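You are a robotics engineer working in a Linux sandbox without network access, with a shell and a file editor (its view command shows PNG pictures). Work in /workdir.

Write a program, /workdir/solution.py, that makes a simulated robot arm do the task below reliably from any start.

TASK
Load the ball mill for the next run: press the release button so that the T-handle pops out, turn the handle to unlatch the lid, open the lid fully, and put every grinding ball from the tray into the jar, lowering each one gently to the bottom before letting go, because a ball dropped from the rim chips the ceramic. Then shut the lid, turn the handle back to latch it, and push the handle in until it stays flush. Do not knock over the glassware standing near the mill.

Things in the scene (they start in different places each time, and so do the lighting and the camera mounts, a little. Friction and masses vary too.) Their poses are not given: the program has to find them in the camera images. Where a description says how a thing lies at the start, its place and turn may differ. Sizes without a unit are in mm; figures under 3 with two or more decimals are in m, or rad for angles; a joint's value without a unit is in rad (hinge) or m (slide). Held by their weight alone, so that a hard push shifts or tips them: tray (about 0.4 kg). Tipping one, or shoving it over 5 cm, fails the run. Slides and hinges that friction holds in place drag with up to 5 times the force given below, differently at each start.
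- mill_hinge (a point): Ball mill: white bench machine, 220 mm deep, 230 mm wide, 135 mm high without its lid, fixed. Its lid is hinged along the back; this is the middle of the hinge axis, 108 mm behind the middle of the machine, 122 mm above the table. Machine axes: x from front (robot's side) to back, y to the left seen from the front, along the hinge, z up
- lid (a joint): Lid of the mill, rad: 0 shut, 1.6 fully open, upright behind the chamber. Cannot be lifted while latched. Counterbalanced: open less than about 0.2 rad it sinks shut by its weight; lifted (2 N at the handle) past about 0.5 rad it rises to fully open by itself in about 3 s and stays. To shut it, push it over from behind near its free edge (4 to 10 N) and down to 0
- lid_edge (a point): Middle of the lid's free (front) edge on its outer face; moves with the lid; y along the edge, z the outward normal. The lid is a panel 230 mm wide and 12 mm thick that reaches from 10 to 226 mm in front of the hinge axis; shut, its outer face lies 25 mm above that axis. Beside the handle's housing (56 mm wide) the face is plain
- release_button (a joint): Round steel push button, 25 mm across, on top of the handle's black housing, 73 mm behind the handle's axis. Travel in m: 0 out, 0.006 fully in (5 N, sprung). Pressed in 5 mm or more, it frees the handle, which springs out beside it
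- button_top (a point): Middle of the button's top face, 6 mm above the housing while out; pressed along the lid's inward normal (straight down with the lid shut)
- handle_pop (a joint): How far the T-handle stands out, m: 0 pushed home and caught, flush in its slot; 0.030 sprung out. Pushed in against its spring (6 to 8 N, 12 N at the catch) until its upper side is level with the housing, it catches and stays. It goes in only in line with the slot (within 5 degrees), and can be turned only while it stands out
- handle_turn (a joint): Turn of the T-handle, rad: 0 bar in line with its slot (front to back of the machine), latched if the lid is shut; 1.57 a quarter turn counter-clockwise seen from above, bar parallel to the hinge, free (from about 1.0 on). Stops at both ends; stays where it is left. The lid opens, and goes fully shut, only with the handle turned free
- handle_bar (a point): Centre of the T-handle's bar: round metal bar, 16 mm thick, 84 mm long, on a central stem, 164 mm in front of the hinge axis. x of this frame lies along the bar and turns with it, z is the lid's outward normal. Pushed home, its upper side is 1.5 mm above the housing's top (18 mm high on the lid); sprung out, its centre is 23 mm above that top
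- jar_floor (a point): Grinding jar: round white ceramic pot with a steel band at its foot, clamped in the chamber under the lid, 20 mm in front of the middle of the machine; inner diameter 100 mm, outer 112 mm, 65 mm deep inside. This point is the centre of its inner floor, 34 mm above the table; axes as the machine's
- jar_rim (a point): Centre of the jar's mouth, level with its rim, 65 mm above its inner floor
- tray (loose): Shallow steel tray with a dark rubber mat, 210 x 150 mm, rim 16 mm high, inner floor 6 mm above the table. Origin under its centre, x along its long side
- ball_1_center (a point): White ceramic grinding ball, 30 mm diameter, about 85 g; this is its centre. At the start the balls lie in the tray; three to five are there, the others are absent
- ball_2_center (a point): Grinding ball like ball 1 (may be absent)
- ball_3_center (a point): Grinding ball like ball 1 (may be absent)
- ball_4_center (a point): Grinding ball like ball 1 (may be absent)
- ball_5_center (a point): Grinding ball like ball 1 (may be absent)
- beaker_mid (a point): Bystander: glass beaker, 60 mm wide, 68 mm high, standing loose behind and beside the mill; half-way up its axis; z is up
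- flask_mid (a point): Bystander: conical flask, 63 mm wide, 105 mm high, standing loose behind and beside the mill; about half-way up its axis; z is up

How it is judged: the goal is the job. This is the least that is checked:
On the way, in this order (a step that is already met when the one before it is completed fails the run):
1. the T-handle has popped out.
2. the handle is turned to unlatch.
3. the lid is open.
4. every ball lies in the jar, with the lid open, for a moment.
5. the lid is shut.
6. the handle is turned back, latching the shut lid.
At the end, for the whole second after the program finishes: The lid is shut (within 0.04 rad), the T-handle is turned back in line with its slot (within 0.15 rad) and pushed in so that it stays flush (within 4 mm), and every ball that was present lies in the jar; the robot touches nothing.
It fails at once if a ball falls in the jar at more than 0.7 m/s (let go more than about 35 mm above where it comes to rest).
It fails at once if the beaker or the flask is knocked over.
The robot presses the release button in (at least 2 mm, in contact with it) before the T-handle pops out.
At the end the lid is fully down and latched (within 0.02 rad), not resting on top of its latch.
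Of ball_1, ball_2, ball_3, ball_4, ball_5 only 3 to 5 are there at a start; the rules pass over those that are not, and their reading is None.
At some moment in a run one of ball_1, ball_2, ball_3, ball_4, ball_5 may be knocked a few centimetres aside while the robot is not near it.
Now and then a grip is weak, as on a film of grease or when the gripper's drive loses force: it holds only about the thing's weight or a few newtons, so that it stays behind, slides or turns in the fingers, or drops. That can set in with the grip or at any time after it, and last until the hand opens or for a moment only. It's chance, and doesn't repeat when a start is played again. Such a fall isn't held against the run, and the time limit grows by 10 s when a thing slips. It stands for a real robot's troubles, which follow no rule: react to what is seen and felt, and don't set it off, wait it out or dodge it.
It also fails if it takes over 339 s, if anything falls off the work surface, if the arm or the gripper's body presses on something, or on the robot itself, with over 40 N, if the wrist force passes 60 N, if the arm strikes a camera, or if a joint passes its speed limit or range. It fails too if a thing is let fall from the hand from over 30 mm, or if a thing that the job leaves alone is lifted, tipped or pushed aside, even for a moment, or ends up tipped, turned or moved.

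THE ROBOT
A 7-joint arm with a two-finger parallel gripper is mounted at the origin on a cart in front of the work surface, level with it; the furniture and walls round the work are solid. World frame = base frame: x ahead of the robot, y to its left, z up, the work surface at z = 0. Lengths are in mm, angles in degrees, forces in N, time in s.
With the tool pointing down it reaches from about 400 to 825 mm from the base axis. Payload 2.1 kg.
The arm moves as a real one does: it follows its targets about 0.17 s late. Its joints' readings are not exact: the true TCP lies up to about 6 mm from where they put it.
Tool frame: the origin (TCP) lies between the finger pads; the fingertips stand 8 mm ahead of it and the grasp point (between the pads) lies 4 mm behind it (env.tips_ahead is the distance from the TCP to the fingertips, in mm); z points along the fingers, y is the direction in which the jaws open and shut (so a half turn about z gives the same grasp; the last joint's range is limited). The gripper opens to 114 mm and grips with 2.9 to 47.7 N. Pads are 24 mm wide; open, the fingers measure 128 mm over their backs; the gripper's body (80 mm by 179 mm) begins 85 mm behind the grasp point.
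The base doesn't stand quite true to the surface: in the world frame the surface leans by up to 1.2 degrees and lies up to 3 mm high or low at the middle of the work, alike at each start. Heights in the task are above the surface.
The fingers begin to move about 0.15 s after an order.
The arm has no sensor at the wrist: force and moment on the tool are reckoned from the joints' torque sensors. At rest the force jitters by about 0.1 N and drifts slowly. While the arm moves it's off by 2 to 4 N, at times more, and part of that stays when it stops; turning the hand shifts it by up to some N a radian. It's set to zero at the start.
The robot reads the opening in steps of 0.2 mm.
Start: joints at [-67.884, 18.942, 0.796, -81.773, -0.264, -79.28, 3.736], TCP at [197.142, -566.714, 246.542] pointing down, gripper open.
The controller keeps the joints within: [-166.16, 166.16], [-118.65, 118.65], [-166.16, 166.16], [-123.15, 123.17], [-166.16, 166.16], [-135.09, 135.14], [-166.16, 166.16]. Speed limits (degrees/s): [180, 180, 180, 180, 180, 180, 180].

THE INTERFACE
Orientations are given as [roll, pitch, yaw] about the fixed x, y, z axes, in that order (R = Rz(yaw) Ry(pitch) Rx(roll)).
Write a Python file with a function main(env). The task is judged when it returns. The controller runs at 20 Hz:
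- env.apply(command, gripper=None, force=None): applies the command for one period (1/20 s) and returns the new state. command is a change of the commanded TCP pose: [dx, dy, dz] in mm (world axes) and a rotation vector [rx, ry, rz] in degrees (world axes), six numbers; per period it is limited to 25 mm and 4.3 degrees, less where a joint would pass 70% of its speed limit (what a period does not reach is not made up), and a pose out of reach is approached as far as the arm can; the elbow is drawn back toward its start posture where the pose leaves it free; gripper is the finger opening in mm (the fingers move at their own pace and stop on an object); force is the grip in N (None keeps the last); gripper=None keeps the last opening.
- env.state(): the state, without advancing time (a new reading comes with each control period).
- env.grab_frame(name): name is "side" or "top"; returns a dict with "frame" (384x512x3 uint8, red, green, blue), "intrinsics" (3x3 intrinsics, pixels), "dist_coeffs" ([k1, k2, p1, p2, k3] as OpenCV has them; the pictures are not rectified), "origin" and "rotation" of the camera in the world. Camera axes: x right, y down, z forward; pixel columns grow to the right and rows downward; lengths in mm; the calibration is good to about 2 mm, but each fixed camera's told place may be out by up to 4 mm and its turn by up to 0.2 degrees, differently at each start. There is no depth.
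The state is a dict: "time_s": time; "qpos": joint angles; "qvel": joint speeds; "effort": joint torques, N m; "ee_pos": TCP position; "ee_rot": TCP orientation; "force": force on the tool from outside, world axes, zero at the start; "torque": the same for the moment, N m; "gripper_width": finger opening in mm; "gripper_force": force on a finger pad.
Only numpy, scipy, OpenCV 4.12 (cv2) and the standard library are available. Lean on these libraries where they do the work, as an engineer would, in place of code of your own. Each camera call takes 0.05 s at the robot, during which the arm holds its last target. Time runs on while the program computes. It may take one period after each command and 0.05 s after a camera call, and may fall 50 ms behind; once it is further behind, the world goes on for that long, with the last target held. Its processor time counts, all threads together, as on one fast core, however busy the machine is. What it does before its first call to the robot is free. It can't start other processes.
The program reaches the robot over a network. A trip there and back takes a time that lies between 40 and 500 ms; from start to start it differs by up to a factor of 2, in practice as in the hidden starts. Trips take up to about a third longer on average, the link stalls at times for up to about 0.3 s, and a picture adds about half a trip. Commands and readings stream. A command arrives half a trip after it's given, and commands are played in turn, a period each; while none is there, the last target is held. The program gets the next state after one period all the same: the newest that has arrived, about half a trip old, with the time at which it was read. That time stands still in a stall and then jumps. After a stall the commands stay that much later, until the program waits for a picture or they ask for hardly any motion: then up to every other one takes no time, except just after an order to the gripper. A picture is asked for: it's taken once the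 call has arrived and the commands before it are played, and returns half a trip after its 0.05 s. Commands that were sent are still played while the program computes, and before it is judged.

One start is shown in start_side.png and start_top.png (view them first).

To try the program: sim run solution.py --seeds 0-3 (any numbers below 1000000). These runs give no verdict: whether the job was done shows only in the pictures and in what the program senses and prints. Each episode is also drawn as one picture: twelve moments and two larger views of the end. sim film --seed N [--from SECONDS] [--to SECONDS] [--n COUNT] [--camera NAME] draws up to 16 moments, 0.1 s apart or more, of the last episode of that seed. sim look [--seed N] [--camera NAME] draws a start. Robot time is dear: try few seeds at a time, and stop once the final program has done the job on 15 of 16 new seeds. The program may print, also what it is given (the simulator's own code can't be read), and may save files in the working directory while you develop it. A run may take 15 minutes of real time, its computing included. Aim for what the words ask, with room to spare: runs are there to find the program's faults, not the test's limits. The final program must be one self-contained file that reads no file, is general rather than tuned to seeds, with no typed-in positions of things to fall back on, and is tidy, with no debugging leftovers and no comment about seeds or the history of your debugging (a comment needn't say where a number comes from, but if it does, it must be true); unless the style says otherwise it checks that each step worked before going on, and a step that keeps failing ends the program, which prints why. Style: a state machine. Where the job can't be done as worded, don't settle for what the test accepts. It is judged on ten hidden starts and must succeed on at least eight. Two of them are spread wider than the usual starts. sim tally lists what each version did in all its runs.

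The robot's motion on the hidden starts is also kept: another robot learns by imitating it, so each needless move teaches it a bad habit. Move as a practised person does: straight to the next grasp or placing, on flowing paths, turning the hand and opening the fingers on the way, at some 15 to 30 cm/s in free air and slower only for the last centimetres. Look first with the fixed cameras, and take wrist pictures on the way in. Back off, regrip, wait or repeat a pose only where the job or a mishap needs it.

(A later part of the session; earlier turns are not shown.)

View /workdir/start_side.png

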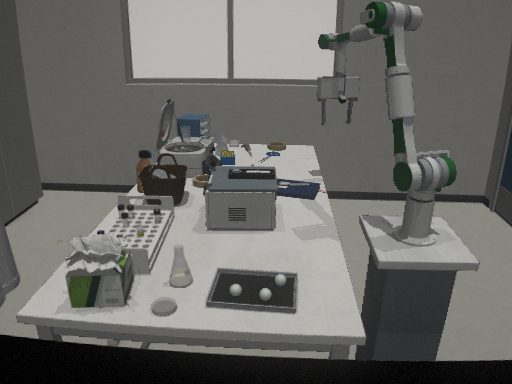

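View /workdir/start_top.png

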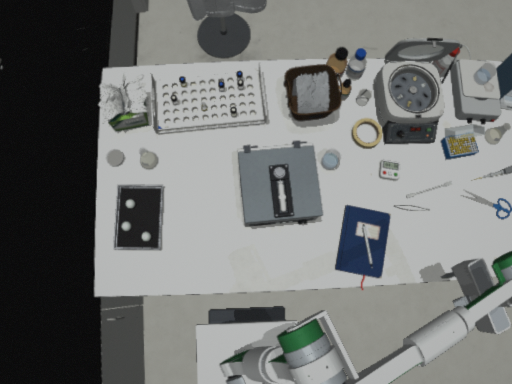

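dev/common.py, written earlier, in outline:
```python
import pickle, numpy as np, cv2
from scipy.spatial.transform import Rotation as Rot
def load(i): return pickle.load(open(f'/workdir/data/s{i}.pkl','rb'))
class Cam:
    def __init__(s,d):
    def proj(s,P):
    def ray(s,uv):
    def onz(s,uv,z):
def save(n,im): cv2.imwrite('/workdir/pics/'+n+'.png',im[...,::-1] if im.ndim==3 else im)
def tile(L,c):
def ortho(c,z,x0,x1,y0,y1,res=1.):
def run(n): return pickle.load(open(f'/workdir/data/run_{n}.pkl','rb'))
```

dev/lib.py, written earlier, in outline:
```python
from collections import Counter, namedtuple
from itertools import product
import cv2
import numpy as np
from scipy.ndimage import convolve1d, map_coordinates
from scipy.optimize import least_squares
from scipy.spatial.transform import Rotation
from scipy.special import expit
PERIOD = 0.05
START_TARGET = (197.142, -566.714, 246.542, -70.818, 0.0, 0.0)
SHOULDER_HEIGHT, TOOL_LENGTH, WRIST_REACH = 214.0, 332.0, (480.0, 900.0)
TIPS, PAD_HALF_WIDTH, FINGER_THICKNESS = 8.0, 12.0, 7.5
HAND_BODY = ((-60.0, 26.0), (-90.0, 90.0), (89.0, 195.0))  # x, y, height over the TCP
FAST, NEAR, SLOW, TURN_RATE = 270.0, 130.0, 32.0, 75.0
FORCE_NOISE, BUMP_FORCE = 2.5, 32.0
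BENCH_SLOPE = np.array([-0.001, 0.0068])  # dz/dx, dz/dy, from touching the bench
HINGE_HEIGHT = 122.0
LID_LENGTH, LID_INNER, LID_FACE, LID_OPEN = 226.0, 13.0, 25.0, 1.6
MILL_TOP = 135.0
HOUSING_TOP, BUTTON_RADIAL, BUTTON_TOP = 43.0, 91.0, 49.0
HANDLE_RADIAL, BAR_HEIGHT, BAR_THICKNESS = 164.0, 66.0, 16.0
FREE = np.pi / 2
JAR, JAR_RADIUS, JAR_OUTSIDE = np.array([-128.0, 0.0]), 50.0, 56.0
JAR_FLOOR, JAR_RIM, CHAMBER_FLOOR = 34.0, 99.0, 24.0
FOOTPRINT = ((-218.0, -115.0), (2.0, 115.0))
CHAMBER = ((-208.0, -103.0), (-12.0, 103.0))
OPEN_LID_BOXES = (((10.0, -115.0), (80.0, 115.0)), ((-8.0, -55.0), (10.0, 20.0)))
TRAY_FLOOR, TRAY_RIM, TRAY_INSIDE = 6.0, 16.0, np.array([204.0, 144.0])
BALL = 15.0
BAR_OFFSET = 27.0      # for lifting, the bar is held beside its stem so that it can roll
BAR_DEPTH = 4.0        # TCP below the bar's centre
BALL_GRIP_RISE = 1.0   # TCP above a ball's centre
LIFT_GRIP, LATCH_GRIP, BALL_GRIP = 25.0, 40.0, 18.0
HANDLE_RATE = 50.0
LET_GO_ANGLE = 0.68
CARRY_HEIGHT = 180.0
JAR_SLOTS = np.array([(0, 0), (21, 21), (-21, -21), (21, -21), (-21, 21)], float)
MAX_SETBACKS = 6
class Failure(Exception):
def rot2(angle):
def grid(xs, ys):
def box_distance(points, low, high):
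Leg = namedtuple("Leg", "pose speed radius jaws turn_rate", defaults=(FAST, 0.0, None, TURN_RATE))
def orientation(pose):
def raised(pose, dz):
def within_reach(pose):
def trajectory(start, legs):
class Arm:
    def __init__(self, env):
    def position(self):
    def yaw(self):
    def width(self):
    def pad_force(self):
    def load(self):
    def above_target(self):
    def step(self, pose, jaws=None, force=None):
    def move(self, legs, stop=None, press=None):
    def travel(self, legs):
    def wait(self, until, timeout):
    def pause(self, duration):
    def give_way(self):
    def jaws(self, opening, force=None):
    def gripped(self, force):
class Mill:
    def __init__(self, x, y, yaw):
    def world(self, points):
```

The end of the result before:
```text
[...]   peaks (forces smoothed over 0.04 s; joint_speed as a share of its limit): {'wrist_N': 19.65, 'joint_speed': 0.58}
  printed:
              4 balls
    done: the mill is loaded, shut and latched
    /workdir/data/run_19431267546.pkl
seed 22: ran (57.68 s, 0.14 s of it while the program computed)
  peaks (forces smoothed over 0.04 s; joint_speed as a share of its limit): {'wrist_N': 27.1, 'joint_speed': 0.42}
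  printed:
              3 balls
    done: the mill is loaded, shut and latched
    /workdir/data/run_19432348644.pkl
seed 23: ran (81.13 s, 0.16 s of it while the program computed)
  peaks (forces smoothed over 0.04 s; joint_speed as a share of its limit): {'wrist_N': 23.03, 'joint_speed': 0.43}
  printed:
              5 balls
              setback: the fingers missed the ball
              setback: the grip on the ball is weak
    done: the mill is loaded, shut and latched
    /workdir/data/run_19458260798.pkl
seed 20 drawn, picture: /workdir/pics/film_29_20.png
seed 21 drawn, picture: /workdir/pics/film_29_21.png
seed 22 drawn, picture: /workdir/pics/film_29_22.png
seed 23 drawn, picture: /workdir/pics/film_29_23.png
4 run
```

```bash
cd /workdir/dev; cat p1.py p2.py > lib.py; cat > ana.py <<'E'
import sys
from common import *
import lib
from lib import *
pk=lib.peaks;last=[]
def pp(s,l,sp):
    last[:]=[round(float(s[i]),2) for i in pk(s,.5,sp)];return pk(s,l,sp)
lib.peaks=pp
J=[]
for n in sys.argv[1:]:
  L,P=run(n);p0=Picture(P[0]);m=find_mill(p0);tr=find_tray(p0,m);bs=balls_in_tray(p0,m,tr);bf=BallFinder(p0,m,bs)
  print(n,m.origin.round(),round(np.degrees(m.yaw)),tr.centre.round());rel=[];sc=[]
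  for p in P[1:]:
    s=p['s'];loc=m.local(s['ee_pos']);pic=Picture(p)
    if np.hypot(*(loc[:2]-JAR))<45 and loc[2]<80: rel.append((round(loc[2]-1.35-50,1),round(s['force'][2],1)))
    elif jar_in_view(pic,m): bf.in_jar(pic,0);sc.append(list(last[:6]));lp=pic
  print('  release dz,fz',[tuple(map(float,r)) for r in rel]);print('  ',sc)
  J.append(lp.colours(m.level(grid(np.arange(-128+75,-128-75,-.6),np.arange(75,-75,-.6)),49)).astype('u1'))
  F=np.array([np.linalg.norm(l['force']) for l in L]);print('  end',m.local(L[-1]['ee_pos']).round(),'min z late',min(m.local(l['ee_pos'])[2] for l in L[-100:]).round(1))
save('t',tile(J,4))
E
python3 ana.py 19439363178 19431267546 19432348644 19458260798 19276903608 19271528537 19283568423 19264157845
```

View /workdir/pics/t.png

View /workdir/pics/film_29_23.png

```text
19439363178 [718. -28.  -0.] 1 [-325.  415.]
  release dz,fz [(-1.0, 0.8), (-1.7, 0.9), (-1.7, 0.3), (-1.4, 0.7)]
   [[0.52], [0.98], [0.98, 0.81], [0.98, 0.92, 0.8]]
  end [-164.    1.  221.] min z late 172.4
19431267546 [655. -55.  -0.] -12 [-307.  241.]
  release dz,fz [(-0.3, 2.0), (-0.5, 1.1), (-0.7, 1.2), (-0.2, 0.8)]
   [[], [0.99, 0.51], [0.99, 0.99], [0.99, 0.99, 0.98]]
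  end [-166.   -7.  231.] min z late 172.5
19432348644 [677.   7.  -0.] 4 [-119.  331.]
  release dz,fz [(5.1, -0.6), (-0.4, 1.0), (-1.8, 1.0)]
   [[0.53], [0.98, 0.58, 0.56], [0.98, 0.97, 0.6, 0.56]]
  end [-164.   -1.  218.] min z late 172.1
19458260798 [708. -11.  -0.] -11 [-176. -249.]
  release dz,fz [(-0.1, 0.9), (-0.5, -0.1), (-0.9, 0.6), (-0.5, 0.2), (2.5, 0.2)]
   [[], [0.75], [0.96, 0.81], [0.98, 0.95, 0.83, 0.52], [0.98, 0.95, 0.82, 0.51], [0.98, 0.98, 0.94], [0.98, 0.98, 0.97, 0.97]]
  end [-165.   -1.  220.] min z late 172.4
19276903608 [651. -18.  -0.] -12 [ -79. -257.]
  release dz,fz [(-0.6, 0.6), (-0.8, 0.3), (-0.8, 0.2), (-0.7, 1.0), (-0.6, 0.4)]
   [[], [0.99, 0.52], [0.98, 0.97, 0.51], [0.99, 0.98, 0.97, 0.55], [0.99, 0.99, 0.98, 0.96]]
  end [-167.   -4.  218.] min z late 172.4
19271528537 [695.  -9.  -0.] -9 [ -88. -293.]
  release dz,fz [(-0.8, 0.5), (-0.8, 0.8), (2.5, 0.0), (2.5, 0.4)]
   [[], [], [0.95], [0.95, 0.94, 0.51], [0.95, 0.95, 0.95, 0.53]]
  end [-164.   -5.  222.] min z late 172.3
19283568423 [666.  -1.  -0.] -7 [-126. -351.]
  release dz,fz [(-0.8, 2.0), (-1.1, 0.4), (-0.8, 0.9), (-0.6, 0.4), (-0.8, 1.1)]
   [[], [0.98], [0.98, 0.98, 0.61, 0.55], [0.98, 0.98, 0.98, 0.59, 0.56], [0.98, 0.98, 0.98, 0.98, 0.58, 0.54]]
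  end [-166.   -3.  215.] min z late 172.4
19264157845 [675. -17.  -0.] 11 [-37. 289.]
  release dz,fz [(-0.6, -0.7), (-1.0, -0.1), (-0.8, -0.5), (-0.4, 1.0)]
   [[0.52, 0.5], [0.99, 0.5], [0.99, 0.95, 0.56], [0.99, 0.99, 0.95, 0.58]]
  end [-165.   -7.  222.] min z late 172.4
```

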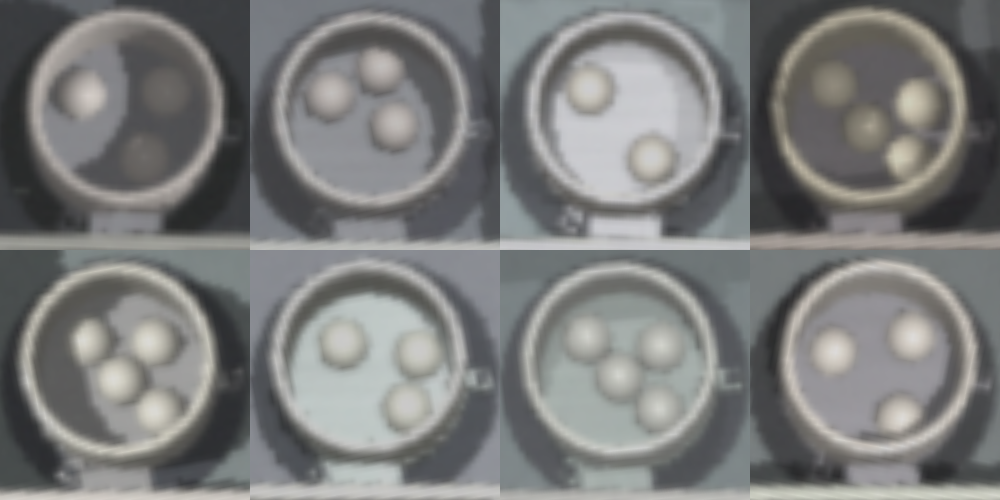

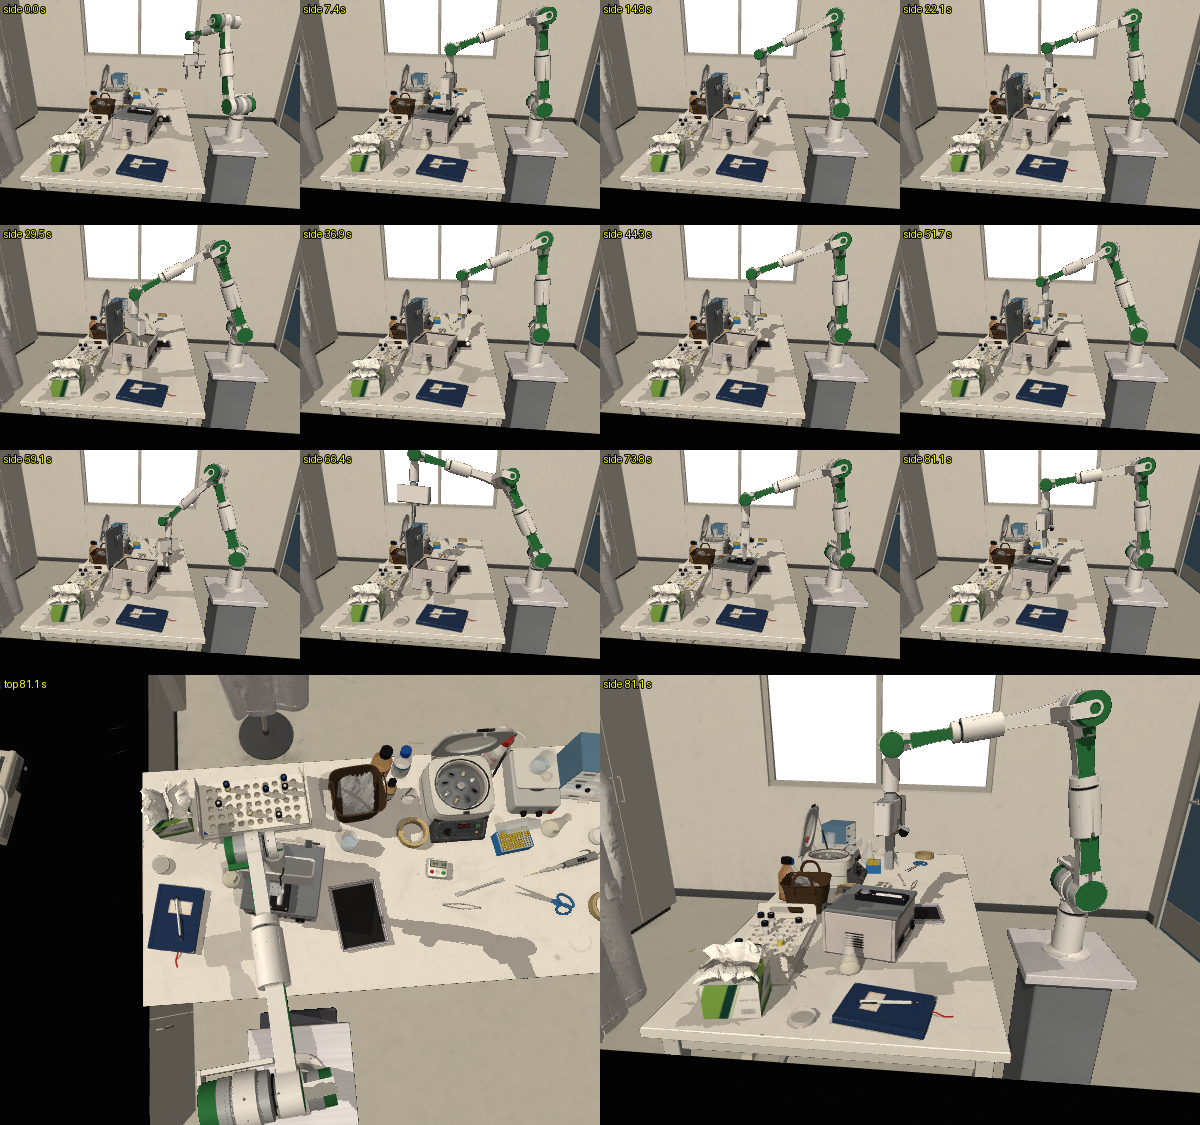

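```bash
cd /workdir/dev; python3 -c "
from common import *
L,P=run(19432348644);print([round(p['s']['time_s'],1) for p in P]);t=P[3]['s']['time_s'];dump(L,t-6.5,t+.3,3)
L,P=run(19458260798);print([round(p['s']['time_s'],1) for p in P])
"
```

```text
[0.3, 12.0, 16.6, 21.1, 25.1, 29.6, 33.7, 38.3]
267 14.56 [492.6 353.5 108.8] [  2.8  -2.8 103.3] [ 4.2 -0.2  0.7] 50.6 50.0 0.0 None
270 14.73 [492.6 353.5  79. ] [ 1.1  3.1 98.9] [ 1.9 -0.3  0.6] 49.8 50.0 0.0 None
273 14.88 [492.6 353.5  56.3] [ 0.9  4.7 93.4] [ 2.7 -0.7  1.2] 49.5 50.0 0.0 None
276 15.04 [492.6 353.5  48.2] [ 1.   5.3 68. ] [2.  0.7 1.2] 49.4 50.0 0.0 None
279 15.19 [492.6 353.5  43.4] [ 1.1  5.4 43.5] [ 4.2 -0.7  1.4] 49.4 50.0 0.0 None
282 15.33 [492.6 353.5  38.6] [ 0.8  4.8 26.9] [3.1 0.3 0.9] 49.4 50.0 0.0 None
285 15.45 [492.6 353.5  33.8] [ 0.5  2.9 20.9] [ 3.5 -0.1  1.4] 49.3 50.0 0.0 None
288 15.62 [492.6 353.5  29.1] [ 0.6  1.  16.7] [ 2.  -0.2  0.7] 49.3 50.0 0.0 None
291 15.78 [492.6 353.5  26.1] [ 0.4  0.3 13.9] [ 4.  -0.4  1.1] 49.3 50.0 0.0 None
294 15.9 [492.6 353.5  25.8] [0.2 0.1 9.9] [ 3.4 -0.3  1.2] 49.3 50.0 0.0 None
297 16.08 [492.6 353.5  25.8] [ 0.1 -0.   4. ] [3.9 0.8 0.5] 49.3 50.0 0.0 0
300 16.72 [492.6 353.5  25.8] [ 0.1 -0.2 -0. ] [ 4.  -0.2  1.3] 49.4 29.0 18.0 None
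303 16.84 [492.6 353.5  28.1] [ 0.1 -0.2 -2.3] [3.7 0.2 1.1] 49.4 29.0 18.0 None
306 17.01 [492.6 353.3  43.2] [  0.   -0.1 -17.4] [3.6 0.  0.9] 49.3 29.0 18.0 None
309 17.15 [493.2 350.6  78.1] [ -0.6   2.6 -52.3] [ 4.  -0.1  1.3] 49.3 29.0 18.0 None
312 17.32 [495.3 340.2 116.6] [ -5.9  11.3 -89.3] [ 3.9  0.4 -1.5] 49.3 29.0 18.0 None
315 17.47 [499.8 318.1 148.8] [ -10.3   32.9 -104.7] [ 3.7  0.5 -1.9] 49.3 29.0 18.0 None
318 17.62 [506.4 285.2 169.8] [-14.5  65.2 -90.5] [ 3.2  0.6 -1.4] 49.5 29.0 18.0 None
321 17.73 [514.2 247.1 179. ] [-20.6  96.7 -73.1] [ 3.2  1.2 -1.5] 49.6 29.0 18.0 None
324 17.92 [522.2 207.6 181.2] [-23.  111.1 -36. ] [ 3.2  1.4 -0.6] 49.5 29.0 18.0 None
327 18.07 [530.2 167.9 181.3] [-23.2 117.  -13.7] [ 2.6  0.6 -0.9] 49.5 29.0 18.0 None
330 18.18 [538.3 128.2 181.3] [-23.8 130.7  -4.4] [ 2.2  0.9 -0.2] 49.5 29.0 18.0 None
333 18.36 [546.4  88.5 181.3] [-23.4 128.5   0.1] [ 3.2  1.3 -0.4] 49.6 28.4 18.1 None
336 18.52 [554.3  49.6 178.4] [-22.8 124.4   3.9] [ 4.4  0.1 -0.4] 49.7 28.4 17.9 None
339 18.67 [560.   21.3 163. ] [-21.  116.4  19.3] [ 3.2  1.8 -0.7] 49.8 28.4 17.9 None
342 18.82 [561.9  11.8 139.5] [-15.5  86.   43.3] [ 3.4  1.4 -0.9] 49.8 28.4 17.9 None
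345 18.9 [562.3  10.8 115. ] [-12.5  64.7  66.8] [ 3.5  0.9 -1.8] 49.8 28.4 17.9 None
348 19.1 [563.7  12.5  96.3] [-5.4 16.7 73.6] [ 3.5 -0.5 -0.7] 49.5 28.4 17.9 None
351 19.27 [565.8  15.1  81.6] [-2.8 -0.4 66.6] [ 2.4 -0.2 -0.3] 49.4 28.4 17.9 None
354 19.41 [567.3  16.9  69.9] [-5.8 -5.6 59.5] [ 3.1 -0.3  0.8] 49.3 28.4 17.9 None
357 19.56 [567.5  17.2  63.8] [-5.  -5.3 44.1] [ 3.7 -0.6 -0.8] 49.4 28.4 17.9 None
360 19.71 [567.5  17.3  59. ] [-3.1 -3.2 32. ] [ 2.6 -0.1  0.2] 49.4 28.4 17.9 None
363 19.88 [567.5  17.3  54.3] [-1.1  0.4 21.6] [ 3.5 -0.7  0.8] 49.5 28.4 17.9 None
366 20.02 [567.5  17.3  51.3] [ 0.   1.  15.9] [ 2.1 -0.7 -0.2] 49.4 28.4 17.9 None
369 20.18 [567.5  17.3  50.9] [ 0.2  0.3 10.7] [ 2.8 -0.2 -0.6] 49.3 28.4 17.9 None
372 20.31 [567.5  17.3  50.9] [ 0.1 -0.1  7.1] [1.9 1.5 6.2] 49.3 28.4 18.1 None
375 20.44 [568.2  17.8  57.7] [ 0.1  0.1 -0. ] [-1.1  2.5 18.5] 48.8 28.4 18.4 None
378 21.18 [568.2  17.7  58.5] [ 0.  -0.1 -1.9] [ 4.2 -0.2  0.8] 49.0 33.3 0.0 None
381 21.32 [567.8  17.4  66.1] [ 0.3  0.1 -9.6] [3.8 0.3 0.8] 49.1 33.5 0.0 None
[0.3, 12.0, 16.6, 20.4, 24.3, 28.6, 32.4, 35.2, 35.5, 38.7, 46.8, 50.6, 54.6, 58.7, 63.3]
```

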